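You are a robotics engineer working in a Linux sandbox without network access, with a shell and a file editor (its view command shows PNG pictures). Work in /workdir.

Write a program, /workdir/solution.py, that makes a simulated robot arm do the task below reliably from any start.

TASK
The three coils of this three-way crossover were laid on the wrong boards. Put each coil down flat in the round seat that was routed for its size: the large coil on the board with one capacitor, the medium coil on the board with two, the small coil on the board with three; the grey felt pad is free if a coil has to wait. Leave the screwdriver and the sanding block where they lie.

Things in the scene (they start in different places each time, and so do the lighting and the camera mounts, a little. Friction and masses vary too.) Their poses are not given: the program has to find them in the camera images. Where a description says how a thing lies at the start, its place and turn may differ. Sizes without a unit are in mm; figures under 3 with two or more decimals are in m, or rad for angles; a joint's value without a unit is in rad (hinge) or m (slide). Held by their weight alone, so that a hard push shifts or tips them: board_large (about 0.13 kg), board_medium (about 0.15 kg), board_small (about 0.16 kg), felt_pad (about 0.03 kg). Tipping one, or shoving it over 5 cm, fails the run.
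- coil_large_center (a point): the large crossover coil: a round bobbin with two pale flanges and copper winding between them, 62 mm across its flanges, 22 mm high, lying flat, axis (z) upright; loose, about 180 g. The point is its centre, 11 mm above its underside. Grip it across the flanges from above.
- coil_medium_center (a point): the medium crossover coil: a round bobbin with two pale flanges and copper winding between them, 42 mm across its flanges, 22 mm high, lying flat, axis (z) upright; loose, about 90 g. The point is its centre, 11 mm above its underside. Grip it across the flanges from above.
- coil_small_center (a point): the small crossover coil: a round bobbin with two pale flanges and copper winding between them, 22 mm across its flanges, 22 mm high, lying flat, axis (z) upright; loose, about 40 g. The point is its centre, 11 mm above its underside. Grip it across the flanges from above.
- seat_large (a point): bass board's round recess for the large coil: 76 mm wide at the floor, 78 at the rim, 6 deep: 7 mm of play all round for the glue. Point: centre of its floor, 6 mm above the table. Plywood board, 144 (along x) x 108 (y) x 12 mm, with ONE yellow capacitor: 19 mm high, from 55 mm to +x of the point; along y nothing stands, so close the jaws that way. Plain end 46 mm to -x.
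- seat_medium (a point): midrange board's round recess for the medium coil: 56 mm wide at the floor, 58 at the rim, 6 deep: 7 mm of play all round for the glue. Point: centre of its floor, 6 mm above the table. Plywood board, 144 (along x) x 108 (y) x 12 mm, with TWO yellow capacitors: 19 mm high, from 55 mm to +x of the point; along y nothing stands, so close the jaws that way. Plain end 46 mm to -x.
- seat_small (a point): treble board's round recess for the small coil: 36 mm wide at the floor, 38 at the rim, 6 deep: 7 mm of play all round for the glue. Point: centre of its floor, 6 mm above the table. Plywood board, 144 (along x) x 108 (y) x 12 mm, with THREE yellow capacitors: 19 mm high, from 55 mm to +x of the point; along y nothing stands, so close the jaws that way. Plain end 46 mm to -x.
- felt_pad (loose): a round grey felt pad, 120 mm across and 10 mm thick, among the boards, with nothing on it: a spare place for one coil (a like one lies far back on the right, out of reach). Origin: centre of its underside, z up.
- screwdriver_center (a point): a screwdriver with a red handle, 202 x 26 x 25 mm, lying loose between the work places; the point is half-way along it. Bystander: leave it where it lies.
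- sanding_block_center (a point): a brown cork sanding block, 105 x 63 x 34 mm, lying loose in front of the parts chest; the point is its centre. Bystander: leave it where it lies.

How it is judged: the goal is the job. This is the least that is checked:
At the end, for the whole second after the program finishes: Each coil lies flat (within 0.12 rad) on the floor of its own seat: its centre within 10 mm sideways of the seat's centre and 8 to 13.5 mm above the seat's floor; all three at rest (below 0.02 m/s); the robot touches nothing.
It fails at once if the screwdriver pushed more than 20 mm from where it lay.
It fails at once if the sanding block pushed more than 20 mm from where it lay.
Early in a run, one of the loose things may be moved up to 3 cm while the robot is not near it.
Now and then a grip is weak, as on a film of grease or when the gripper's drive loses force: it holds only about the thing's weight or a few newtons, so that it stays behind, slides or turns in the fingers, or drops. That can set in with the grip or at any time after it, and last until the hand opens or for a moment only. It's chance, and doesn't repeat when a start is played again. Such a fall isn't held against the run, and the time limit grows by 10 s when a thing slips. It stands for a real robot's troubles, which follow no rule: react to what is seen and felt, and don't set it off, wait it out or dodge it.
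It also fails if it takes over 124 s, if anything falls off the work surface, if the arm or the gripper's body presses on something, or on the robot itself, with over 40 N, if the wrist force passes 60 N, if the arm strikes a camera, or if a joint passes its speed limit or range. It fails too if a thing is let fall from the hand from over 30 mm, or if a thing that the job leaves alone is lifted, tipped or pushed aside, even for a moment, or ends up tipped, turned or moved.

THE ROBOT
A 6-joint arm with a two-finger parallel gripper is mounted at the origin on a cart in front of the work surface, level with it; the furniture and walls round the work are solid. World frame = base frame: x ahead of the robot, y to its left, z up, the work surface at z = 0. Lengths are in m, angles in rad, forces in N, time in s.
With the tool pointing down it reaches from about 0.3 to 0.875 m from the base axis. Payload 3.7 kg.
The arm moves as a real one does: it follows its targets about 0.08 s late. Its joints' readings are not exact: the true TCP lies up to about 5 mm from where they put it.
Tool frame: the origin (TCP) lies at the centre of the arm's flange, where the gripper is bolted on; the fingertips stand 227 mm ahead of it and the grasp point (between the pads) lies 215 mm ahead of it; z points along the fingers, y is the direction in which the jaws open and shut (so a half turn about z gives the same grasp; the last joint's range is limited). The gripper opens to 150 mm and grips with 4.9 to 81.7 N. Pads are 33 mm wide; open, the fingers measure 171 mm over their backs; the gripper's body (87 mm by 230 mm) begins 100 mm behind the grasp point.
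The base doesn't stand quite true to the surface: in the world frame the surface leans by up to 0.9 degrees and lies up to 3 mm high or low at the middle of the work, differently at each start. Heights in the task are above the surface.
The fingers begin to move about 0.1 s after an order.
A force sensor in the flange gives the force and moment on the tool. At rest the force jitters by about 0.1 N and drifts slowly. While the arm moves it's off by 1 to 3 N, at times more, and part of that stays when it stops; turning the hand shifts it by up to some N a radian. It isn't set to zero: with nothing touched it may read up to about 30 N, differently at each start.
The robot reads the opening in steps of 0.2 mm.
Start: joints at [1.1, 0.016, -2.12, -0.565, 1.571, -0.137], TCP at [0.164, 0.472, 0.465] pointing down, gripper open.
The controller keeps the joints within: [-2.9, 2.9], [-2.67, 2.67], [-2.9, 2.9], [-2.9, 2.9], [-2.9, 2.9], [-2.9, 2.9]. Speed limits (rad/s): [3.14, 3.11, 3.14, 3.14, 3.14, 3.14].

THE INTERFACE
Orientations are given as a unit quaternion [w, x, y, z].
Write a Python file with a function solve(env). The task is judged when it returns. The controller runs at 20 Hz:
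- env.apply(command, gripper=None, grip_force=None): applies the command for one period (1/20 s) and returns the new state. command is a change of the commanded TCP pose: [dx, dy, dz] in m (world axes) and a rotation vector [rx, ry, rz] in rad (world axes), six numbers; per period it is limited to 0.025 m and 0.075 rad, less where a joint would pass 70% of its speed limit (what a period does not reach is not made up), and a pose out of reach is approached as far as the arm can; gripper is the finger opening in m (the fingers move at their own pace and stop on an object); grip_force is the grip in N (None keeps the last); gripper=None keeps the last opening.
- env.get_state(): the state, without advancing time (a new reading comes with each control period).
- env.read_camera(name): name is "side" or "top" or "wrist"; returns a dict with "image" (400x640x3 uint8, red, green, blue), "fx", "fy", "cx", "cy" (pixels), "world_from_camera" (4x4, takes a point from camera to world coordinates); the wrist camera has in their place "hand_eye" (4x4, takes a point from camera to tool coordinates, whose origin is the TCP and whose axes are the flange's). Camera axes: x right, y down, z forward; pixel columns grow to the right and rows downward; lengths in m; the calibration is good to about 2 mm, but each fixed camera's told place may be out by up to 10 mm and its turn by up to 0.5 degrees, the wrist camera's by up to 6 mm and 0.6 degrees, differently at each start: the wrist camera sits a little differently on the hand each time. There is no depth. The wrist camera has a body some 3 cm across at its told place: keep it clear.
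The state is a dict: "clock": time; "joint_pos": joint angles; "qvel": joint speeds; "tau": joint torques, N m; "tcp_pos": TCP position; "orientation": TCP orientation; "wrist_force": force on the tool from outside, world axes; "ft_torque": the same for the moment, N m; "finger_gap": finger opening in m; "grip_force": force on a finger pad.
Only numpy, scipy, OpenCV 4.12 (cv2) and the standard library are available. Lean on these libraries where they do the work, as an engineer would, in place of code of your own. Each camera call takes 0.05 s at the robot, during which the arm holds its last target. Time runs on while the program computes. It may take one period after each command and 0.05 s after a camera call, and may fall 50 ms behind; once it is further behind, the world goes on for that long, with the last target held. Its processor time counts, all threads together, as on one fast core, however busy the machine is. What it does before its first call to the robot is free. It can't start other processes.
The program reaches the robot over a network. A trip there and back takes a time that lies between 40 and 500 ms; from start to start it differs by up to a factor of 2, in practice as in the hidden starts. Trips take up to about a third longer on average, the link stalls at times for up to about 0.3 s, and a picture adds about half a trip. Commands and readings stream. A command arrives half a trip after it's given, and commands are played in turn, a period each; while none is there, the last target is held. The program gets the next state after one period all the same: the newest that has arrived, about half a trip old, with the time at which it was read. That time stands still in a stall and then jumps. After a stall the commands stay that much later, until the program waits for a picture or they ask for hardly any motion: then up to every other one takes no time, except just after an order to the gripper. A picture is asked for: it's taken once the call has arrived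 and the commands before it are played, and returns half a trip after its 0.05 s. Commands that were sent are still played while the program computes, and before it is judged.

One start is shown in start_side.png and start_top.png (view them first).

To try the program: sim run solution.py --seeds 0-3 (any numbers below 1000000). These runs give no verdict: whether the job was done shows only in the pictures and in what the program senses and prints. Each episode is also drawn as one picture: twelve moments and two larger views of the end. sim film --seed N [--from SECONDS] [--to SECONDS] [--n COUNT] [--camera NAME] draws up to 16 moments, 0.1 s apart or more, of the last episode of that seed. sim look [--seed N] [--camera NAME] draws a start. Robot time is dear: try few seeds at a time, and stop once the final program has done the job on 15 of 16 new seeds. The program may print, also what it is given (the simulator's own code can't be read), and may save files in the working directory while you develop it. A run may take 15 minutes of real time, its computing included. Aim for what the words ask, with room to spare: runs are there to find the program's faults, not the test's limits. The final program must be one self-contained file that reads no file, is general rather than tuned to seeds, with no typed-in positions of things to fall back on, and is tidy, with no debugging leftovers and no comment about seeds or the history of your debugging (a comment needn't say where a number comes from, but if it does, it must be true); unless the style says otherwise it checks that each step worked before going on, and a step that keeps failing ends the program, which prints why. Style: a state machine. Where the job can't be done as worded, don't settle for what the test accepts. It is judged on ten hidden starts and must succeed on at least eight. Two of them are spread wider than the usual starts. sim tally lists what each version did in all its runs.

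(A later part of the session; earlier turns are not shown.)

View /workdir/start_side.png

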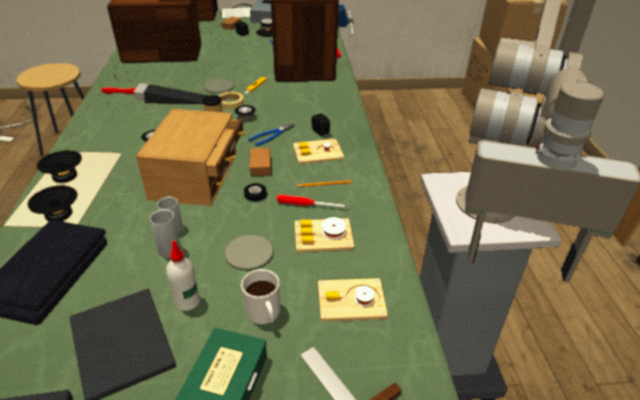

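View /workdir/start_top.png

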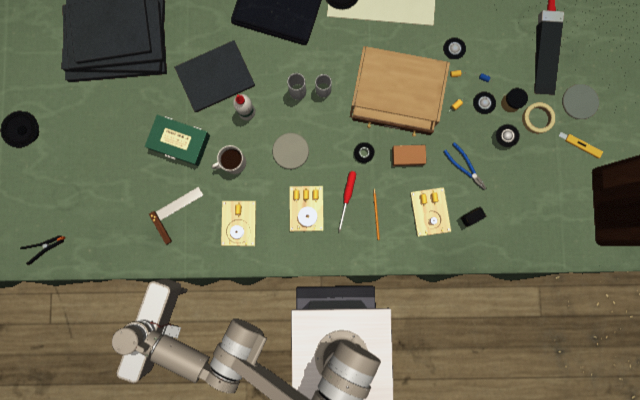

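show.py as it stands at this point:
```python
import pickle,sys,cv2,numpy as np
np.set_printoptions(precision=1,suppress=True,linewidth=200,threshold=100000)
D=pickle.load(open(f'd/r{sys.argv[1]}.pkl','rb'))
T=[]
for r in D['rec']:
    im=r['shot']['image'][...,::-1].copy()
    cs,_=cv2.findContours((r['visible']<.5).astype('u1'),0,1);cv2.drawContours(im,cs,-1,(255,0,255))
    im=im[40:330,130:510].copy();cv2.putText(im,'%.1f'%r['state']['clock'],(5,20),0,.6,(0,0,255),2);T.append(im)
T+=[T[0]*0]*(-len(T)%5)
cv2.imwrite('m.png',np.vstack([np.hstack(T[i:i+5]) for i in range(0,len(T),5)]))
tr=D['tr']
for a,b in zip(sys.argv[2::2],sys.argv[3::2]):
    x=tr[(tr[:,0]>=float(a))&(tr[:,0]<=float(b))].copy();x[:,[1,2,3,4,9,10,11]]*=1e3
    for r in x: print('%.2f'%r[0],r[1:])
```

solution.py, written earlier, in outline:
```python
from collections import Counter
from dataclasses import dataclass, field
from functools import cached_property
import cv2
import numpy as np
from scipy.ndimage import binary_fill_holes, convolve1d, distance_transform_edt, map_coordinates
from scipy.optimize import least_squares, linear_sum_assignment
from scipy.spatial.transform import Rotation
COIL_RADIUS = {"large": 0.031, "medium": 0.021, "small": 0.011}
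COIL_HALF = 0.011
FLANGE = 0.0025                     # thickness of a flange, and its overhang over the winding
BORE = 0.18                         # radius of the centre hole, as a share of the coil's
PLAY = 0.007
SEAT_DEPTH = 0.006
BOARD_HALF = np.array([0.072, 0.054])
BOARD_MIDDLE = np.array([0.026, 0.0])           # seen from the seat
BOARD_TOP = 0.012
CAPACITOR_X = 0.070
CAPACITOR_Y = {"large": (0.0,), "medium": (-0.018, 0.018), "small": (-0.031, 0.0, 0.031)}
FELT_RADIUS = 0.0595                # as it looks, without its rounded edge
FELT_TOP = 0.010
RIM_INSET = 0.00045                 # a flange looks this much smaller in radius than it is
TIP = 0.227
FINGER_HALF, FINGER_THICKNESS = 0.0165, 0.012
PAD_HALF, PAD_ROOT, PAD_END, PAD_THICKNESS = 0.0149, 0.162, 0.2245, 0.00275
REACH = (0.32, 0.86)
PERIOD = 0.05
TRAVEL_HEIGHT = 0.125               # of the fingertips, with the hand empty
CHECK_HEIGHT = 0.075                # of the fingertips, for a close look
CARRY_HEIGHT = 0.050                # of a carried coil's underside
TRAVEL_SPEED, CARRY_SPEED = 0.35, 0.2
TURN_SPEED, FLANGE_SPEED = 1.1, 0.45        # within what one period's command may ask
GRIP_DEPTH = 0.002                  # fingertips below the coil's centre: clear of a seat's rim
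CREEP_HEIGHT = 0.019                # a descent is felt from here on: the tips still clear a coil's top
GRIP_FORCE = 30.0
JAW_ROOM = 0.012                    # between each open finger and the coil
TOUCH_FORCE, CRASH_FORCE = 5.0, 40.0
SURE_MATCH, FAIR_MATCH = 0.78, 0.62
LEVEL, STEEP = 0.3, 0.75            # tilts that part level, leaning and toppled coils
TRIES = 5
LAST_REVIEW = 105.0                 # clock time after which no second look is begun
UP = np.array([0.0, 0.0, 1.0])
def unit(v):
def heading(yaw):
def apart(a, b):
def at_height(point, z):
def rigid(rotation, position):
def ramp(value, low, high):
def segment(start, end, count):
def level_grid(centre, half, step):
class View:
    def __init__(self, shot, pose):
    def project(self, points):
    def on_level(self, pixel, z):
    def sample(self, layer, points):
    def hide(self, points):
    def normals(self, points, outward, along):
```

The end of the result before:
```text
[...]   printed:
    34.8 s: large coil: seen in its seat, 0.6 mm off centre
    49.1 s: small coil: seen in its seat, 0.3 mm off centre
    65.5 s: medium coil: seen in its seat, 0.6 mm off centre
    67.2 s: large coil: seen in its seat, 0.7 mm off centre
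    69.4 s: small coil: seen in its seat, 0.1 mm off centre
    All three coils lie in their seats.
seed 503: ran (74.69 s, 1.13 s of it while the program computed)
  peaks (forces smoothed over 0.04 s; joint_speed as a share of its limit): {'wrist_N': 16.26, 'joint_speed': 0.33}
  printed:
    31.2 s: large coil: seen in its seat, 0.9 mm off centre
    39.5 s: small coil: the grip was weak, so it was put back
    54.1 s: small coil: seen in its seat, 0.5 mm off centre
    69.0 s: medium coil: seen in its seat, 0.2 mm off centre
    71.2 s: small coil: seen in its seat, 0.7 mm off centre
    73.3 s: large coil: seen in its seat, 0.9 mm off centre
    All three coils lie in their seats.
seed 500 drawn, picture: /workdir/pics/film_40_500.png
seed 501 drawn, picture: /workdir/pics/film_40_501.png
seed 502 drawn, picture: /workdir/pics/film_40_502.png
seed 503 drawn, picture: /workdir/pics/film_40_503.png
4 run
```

```bash
cd /workdir; sim run solution.py --seeds 504-515 > o.txt 2>&1; grep -v "picture" o.txt | grep -v printed | sed 's/(forces.*limit)//'
```

```text
seed 504: ran (71.99 s, 1.13 s of it while the program computed)
  peaks : {'wrist_N': 16.51, 'joint_speed': 0.3}
    33.1 s: small coil: seen in its seat, 0.5 mm off centre
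    48.4 s: medium coil: seen in its seat, 0.3 mm off centre
    66.3 s: large coil: seen in its seat, 0.2 mm off centre
    68.3 s: small coil: seen in its seat, 0.5 mm off centre
    70.6 s: medium coil: seen in its seat, 0.2 mm off centre
    All three coils lie in their seats.
seed 505: ran (70.63 s, 1.12 s of it while the program computed)
  peaks : {'wrist_N': 11.92, 'joint_speed': 0.32}
    22.7 s: small coil: the grip was weak, so it was put back
    35.6 s: small coil: seen in its seat, 0.4 mm off centre
    49.7 s: medium coil: seen in its seat, 0.6 mm off centre
    65.5 s: large coil: seen in its seat, 0.7 mm off centre
    67.4 s: medium coil: seen in its seat, 0.7 mm off centre
    69.2 s: small coil: seen in its seat, 0.1 mm off centre
    All three coils lie in their seats.
seed 506: ran (68.43 s, 1.05 s of it while the program computed)
  peaks : {'wrist_N': 13.27, 'joint_speed': 0.36}
    33.3 s: large coil: seen in its seat, 0.7 mm off centre
    48.5 s: small coil: seen in its seat, 0.2 mm off centre
    62.8 s: medium coil: seen in its seat, 0.5 mm off centre
    64.9 s: small coil: seen in its seat, 0.4 mm off centre
    67.0 s: large coil: seen in its seat, 0.7 mm off centre
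    All three coils lie in their seats.
seed 507: ran (73.65 s, 1.81 s of it while the program computed)
  peaks : {'wrist_N': 16.63, 'joint_speed': 0.36}
    30.8 s: large coil: seen in its seat, 0.2 mm off centre
    38.3 s: small coil: the grip was weak, so it was put back
    53.6 s: small coil: seen in its seat, 0.5 mm off centre
    68.1 s: medium coil: seen in its seat, 0.4 mm off centre
    70.2 s: large coil: seen in its seat, 0.3 mm off centre
    72.3 s: small coil: seen in its seat, 0.5 mm off centre
    All three coils lie in their seats.
seed 508: ran (66.24 s, 1.61 s of it while the program computed)
  peaks : {'wrist_N': 12.82, 'joint_speed': 0.35}
    31.8 s: small coil: seen in its seat, 0.3 mm off centre
    46.5 s: medium coil: seen in its seat, 0.3 mm off centre
    60.5 s: large coil: seen in its seat, 0.5 mm off centre
    62.2 s: small coil: seen in its seat, 0.3 mm off centre
    64.9 s: medium coil: seen in its seat, 0.4 mm off centre
    All three coils lie in their seats.
seed 509: ran (64.51 s, 1.18 s of it while the program computed)
  peaks : {'wrist_N': 16.45, 'joint_speed': 0.34}
    29.8 s: large coil: seen in its seat, 0.4 mm off centre
    45.2 s: small coil: seen in its seat, 0.2 mm off centre
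    58.8 s: medium coil: seen in its seat, 0.9 mm off centre
    61.0 s: large coil: seen in its seat, 0.3 mm off centre
    63.1 s: small coil: seen in its seat, 0.3 mm off centre
    All three coils lie in their seats.
seed 510: ran (73.06 s, 1.38 s of it while the program computed)
  peaks : {'wrist_N': 16.99, 'joint_speed': 0.35}
    30.5 s: small coil: seen in its seat, 0.5 mm off centre
    38.5 s: medium coil: the grip was weak, so it was put back
    51.8 s: medium coil: seen in its seat, 1.4 mm off centre
    67.6 s: large coil: seen in its seat, 0.8 mm off centre
    69.7 s: medium coil: seen in its seat, 1.5 mm off centre
    71.7 s: small coil: seen in its seat, 0.5 mm off centre
    All three coils lie in their seats.
seed 511: ran (67.43 s, 1.38 s of it while the program computed)
  peaks : {'wrist_N': 18.0, 'joint_speed': 0.31}
    30.9 s: large coil: seen in its seat, 0.7 mm off centre
    47.0 s: small coil: seen in its seat, 0.4 mm off centre
    61.8 s: medium coil: seen in its seat, 0.6 mm off centre
    64.4 s: large coil: seen in its seat, 0.7 mm off centre
    66.0 s: small coil: seen in its seat, 0.3 mm off centre
    All three coils lie in their seats.
seed 512: ran (66.38 s, 1.52 s of it while the program computed)
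  peaks : {'wrist_N': 18.25, 'joint_speed': 0.35}
    32.7 s: small coil: seen in its seat, 0.6 mm off centre
    46.7 s: medium coil: seen in its seat, 0.7 mm off centre
    61.1 s: large coil: seen in its seat, 0.3 mm off centre
    63.0 s: medium coil: seen in its seat, 0.6 mm off centre
    65.0 s: small coil: seen in its seat, 0.8 mm off centre
    All three coils lie in their seats.
seed 513: ran (74.48 s, 1.44 s of it while the program computed)
  peaks : {'wrist_N': 12.07, 'joint_speed': 0.3}
    30.8 s: large coil: seen in its seat, 0.5 mm off centre
    38.7 s: small coil: the grip was weak, so it was put back
    53.9 s: small coil: seen in its seat, 0.5 mm off centre
    68.4 s: medium coil: seen in its seat, 0.8 mm off centre
    71.1 s: large coil: seen in its seat, 0.4 mm off centre
    73.1 s: small coil: seen in its seat, 0.3 mm off centre
    All three coils lie in their seats.
seed 514: ran (65.17 s, 1.14 s of it while the program computed)
  peaks : {'wrist_N': 14.92, 'joint_speed': 0.34}
    31.9 s: large coil: seen in its seat, 0.3 mm off centre
    45.6 s: small coil: seen in its seat, 0.3 mm off centre
    59.7 s: medium coil: seen in its seat, 0.5 mm off centre
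    61.5 s: small coil: seen in its seat, 0.4 mm off centre
    63.8 s: large coil: seen in its seat, 0.3 mm off centre
    All three coils lie in their seats.
seed 515: ran (64.87 s, 1.41 s of it while the program computed)
  peaks : {'wrist_N': 14.51, 'joint_speed': 0.3}
    30.6 s: small coil: seen in its seat, 0.8 mm off centre
    44.5 s: medium coil: seen in its seat, 0.4 mm off centre
    59.3 s: large coil: seen in its seat, 0.5 mm off centre
    61.0 s: small coil: seen in its seat, 0.8 mm off centre
    63.5 s: medium coil: seen in its seat, 0.5 mm off centre
    All three coils lie in their seats.
12 run
```

```bash
cd /workdir; python3 - <<'E'
import cv2,numpy as np,glob,subprocess
T=[];Dd=[]
for s in range(500,516):
    f=cv2.imread(glob.glob(f'pics/film_*_{s}.png')[0]);e=f[675:,600:]
    T.append(cv2.resize(e[110:320,130:490],None,fx=1.35,fy=1.35,interpolation=2))
    # first and last side frames
    a=f[:225,:300].astype(int);b=f[450:675,900:1200].astype(int);d=(abs(a-b).max(2)>35)
    o=b.astype('u1').copy();o[d]=(255,0,255);Dd.append(cv2.resize(o[50:210,60:240],None,fx=2.7,fy=2.7,interpolation=0))
cv2.imwrite('m.png',np.vstack([np.hstack(T[i:i+4]) for i in range(0,16,4)]))
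cv2.imwrite('m2.png',np.vstack([np.hstack(Dd[i:i+4]) for i in range(0,16,4)]))
E
sim tally
```

View /workdir/m.png

View /workdir/m2.png

```text
version 1, probe.py: 1 runs, on seeds 0; peak wrist force 0 N, highest fall 0 mm, largest shift of a thing to be left alone 0 mm
version 2, gather.py: 2 runs, on seeds 23-24; peak wrist force 12 N, highest fall 0 mm, largest shift of a thing to be left alone 0 mm
version 3, dev.py: 1 runs, on seeds 0; peak wrist force 27 N, highest fall 0 mm, largest shift of a thing to be left alone 0 mm
version 4, dev.py: 4 runs, on seeds 1-4; peak wrist force 12 N, highest fall 0 mm, largest shift of a thing to be left alone 1 mm
version 5, dev.py: 5 runs, on seeds 1,3-6; peak wrist force 16 N, highest fall 0 mm, largest shift of a thing to be left alone 0 mm
version 6, dev.py: 8 runs, on seeds 7-14; peak wrist force 18 N, highest fall 0 mm, largest shift of a thing to be left alone 1 mm
version 7, devd.py: 6 runs, on seeds 15-20; peak wrist force 28 N, highest fall 37 mm, largest shift of a thing to be left alone 22 mm
version 8, devt.py: 2 runs, on seeds 21-22; peak wrist force 34 N, highest fall 2 mm, largest shift of a thing to be left alone 0 mm
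version 9, devt.py: 2 runs, on seeds 21-22; peak wrist force 22 N, highest fall 1 mm, largest shift of a thing to be left alone 0 mm
version 10, dev.py: 3 runs, on seeds 2002,2049,2065; peak wrist force 17 N, highest fall 0 mm, largest shift of a thing to be left alone 0 mm
version 11, devl.py: 2 runs, on seeds 26-27; peak wrist force 14 N, highest fall 33 mm, largest shift of a thing to be left alone 10 mm
version 12, solution.py as it stands: 16 runs, on seeds 500-515; peak wrist force 18 N, highest fall 0 mm, largest shift of a thing to be left alone 1 mm
```

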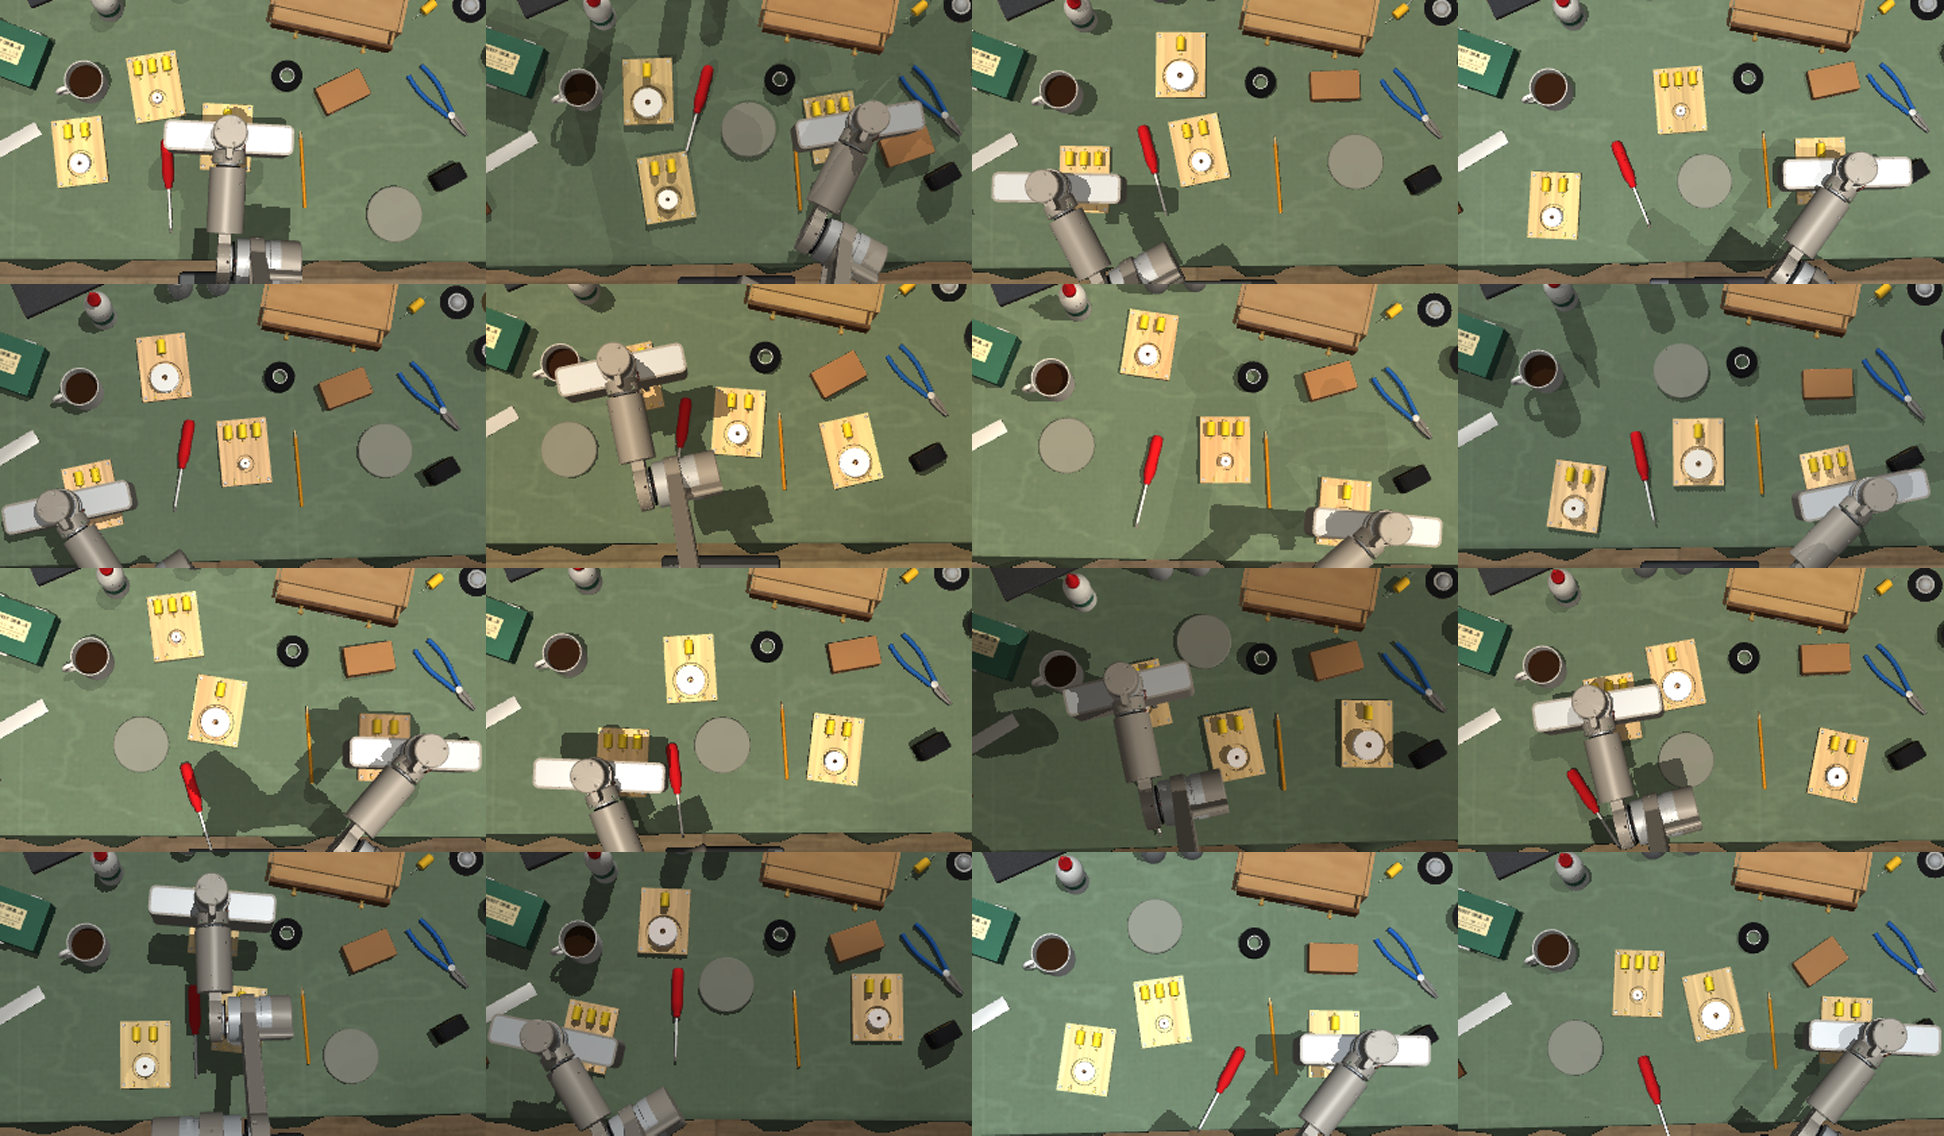

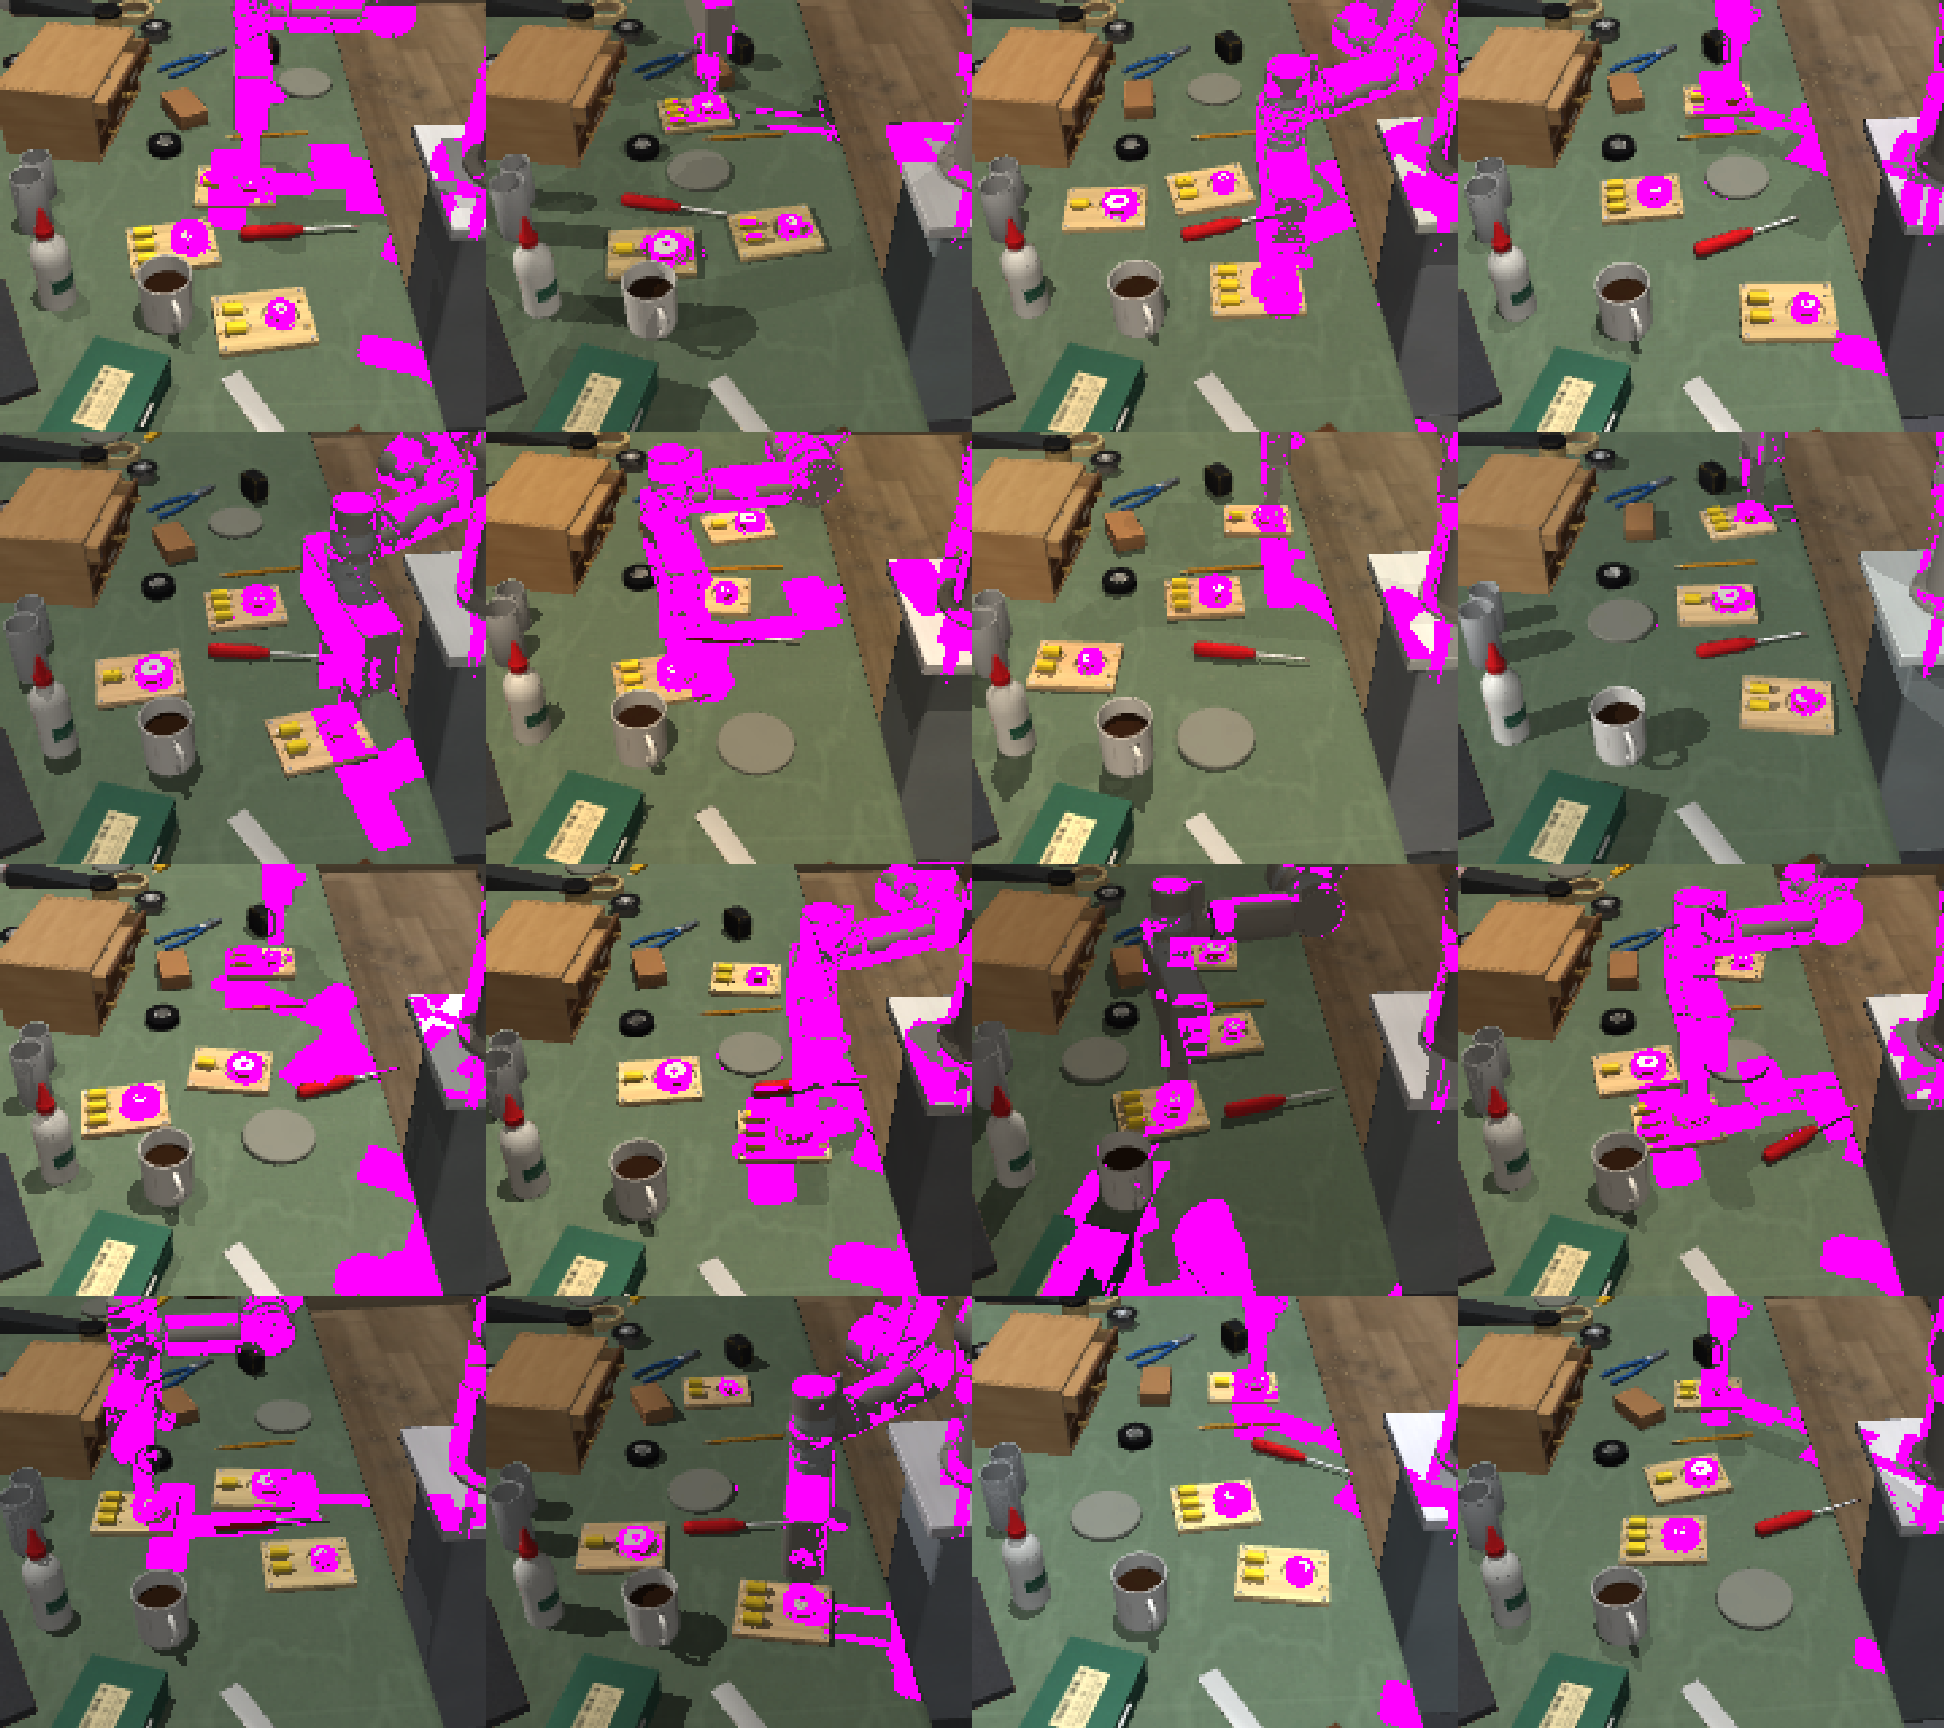

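```bash
cd /workdir; python3 - <<'E'
import cv2,numpy as np,glob,os
Dd=[]
for s in (15,16,17,18,19,20,26,27):
    f=cv2.imread(max(glob.glob(f'pics/film_*_{s}.png'),key=os.path.getmtime))
    a=f[:225,:300].astype(int);b=f[450:675,900:1200].astype(int);o=((a+b)//2).astype('u1')
    o=cv2.resize(o[50:210,60:240],None,fx=2.7,fy=2.7,interpolation=2);cv2.putText(o,str(s),(5,25),0,.9,(0,255,255),2);Dd.append(o)
cv2.imwrite('m.png',np.vstack([np.hstack(Dd[i:i+4]) for i in (0,4)]))
E
cat > mock.py <<'E'
from solution import *
import pickle
D=pickle.load(open('d/r24566.pkl','rb'))
class Env:
    def __init__(s,gap,f): s.t=0;s.p=np.array([.5,.1,.286]);s.R=hand(0);s.gap=gap;s.f=f
    def get_state(s): return dict(clock=s.t,tcp_pos=s.p.copy(),orientation=s.R.as_quat(scalar_first=True),qvel=np.zeros(6),wrist_force=np.zeros(3),finger_gap=s.gap,grip_force=s.f)
    def apply(s,c,gripper=None,grip_force=None):
        assert np.linalg.norm(c[:3])<=.025 and np.linalg.norm(c[3:])<=.075,c
        s.t+=.05;s.p+=c[:3];s.R=Rotation.from_rotvec(c[3:])*s.R
        if gripper: s.gap=gripper;s.f=0;print('  open at tip z %.3f'%(s.p+s.R.apply(TIP*UP))[2])
        return s.get_state()
    def read_camera(s,n): return D['top'] if n=='top' else D['rec'][0]['shot']
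for gap,f,call in ((0,0,'lost'),(.03,30,'lost'),(.021,30,'stand_up'),(.046,0,'search')):
    j=Job(Env(gap,f));j.survey();j.name=j.goal='small';j.grip=(1.2,.4);j.held=Coil('small',np.array([0,0,-.002]),unit(np.array([.9,0,.4])))
    try: print(call,'->',(j.lost('test') if call=='lost' else getattr(j,call)()).__name__)
    except GiveUp as e: print(call,'gave up:',e)
E
python3 mock.py
```

View /workdir/m.png

```text
0.7 s: small coil: test
lost -> inspect
  open at tip z 0.011
4.0 s: small coil: test
lost -> inspect
  open at tip z 0.003
8.0 s: small coil: it had to be stood up
stand_up -> inspect
search gave up: the small coil is nowhere to be seen within reach
```

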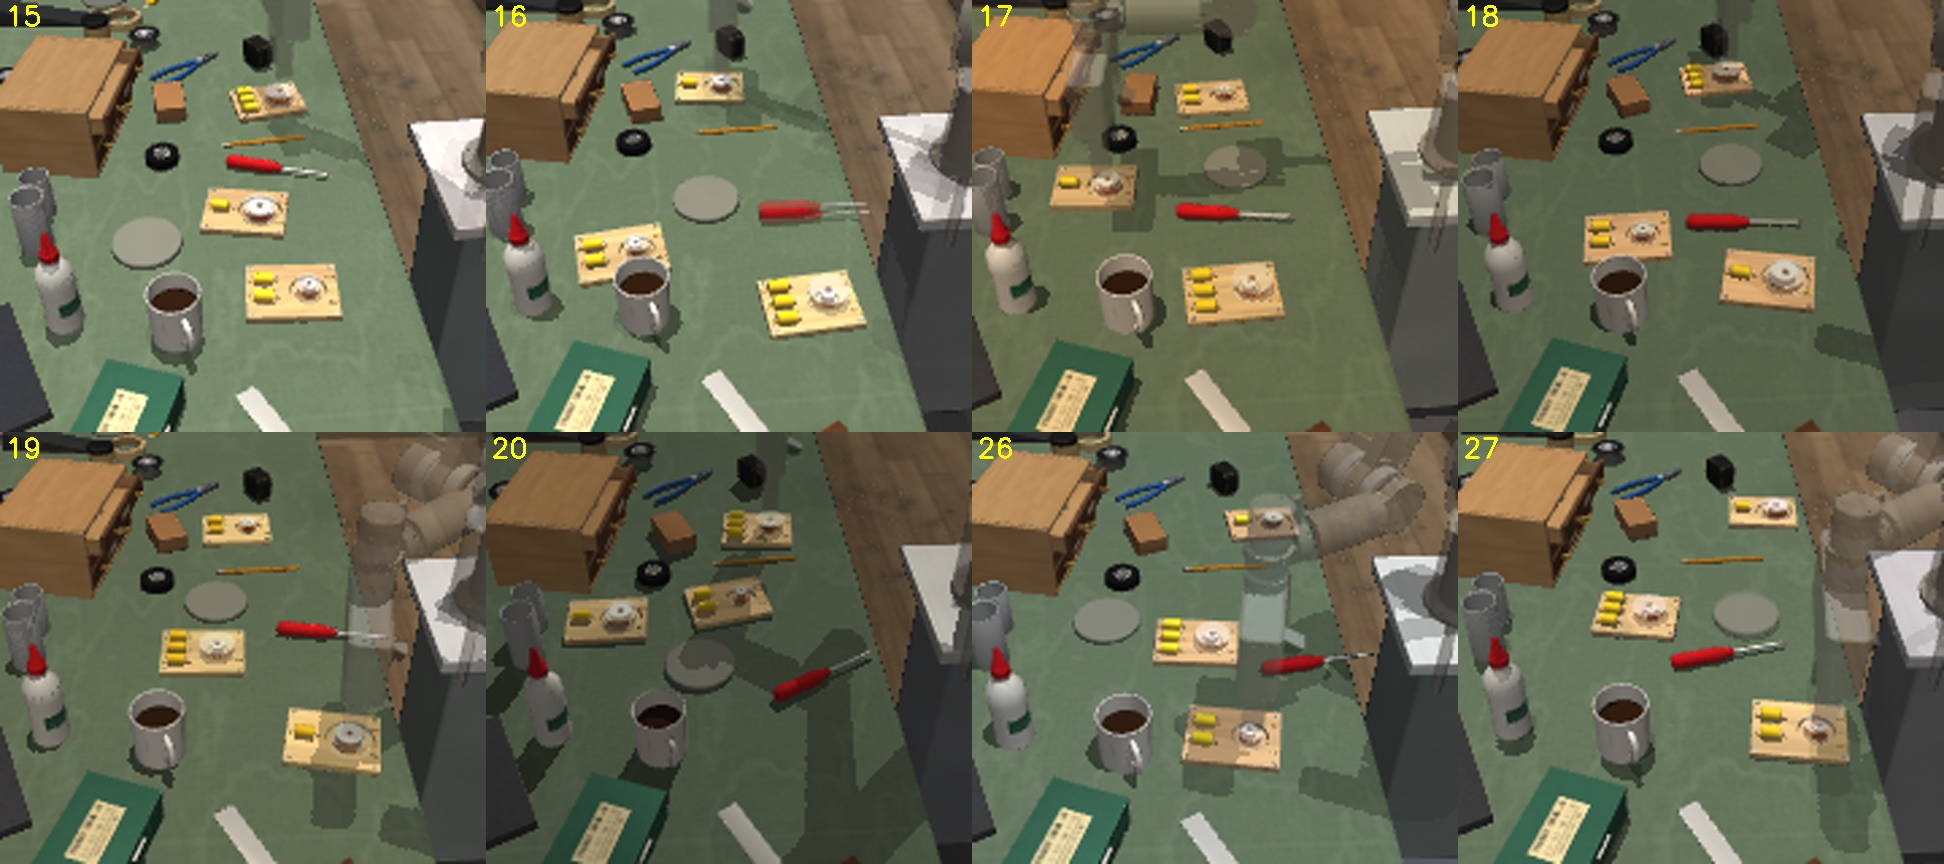

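```bash
cd /workdir; sim film --seed 16 --from 25.1 --to 35 --n 16 --camera side | awk '{print $2}' | xargs -I{} cp {} m2.png; python3 show.py 27810; python3 -c "
import cv2;m=cv2.imread('m.png');cv2.imwrite('m.png',m[290:580])"
```

View /workdir/m2.png

View /workdir/m.png

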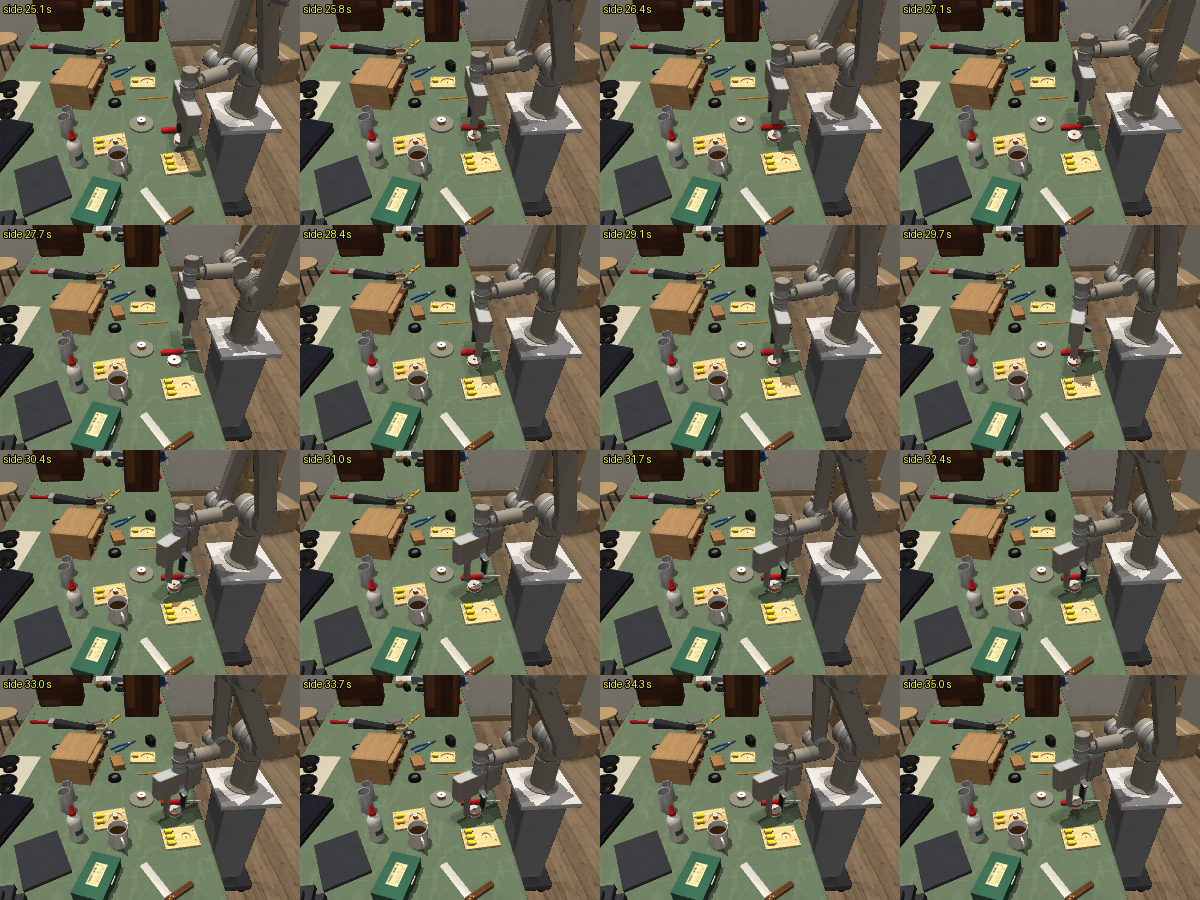

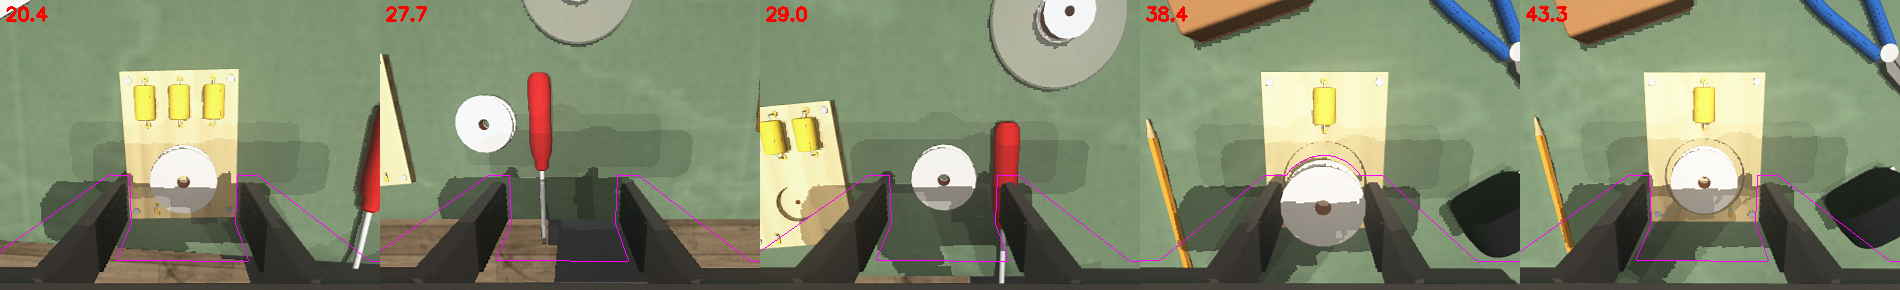

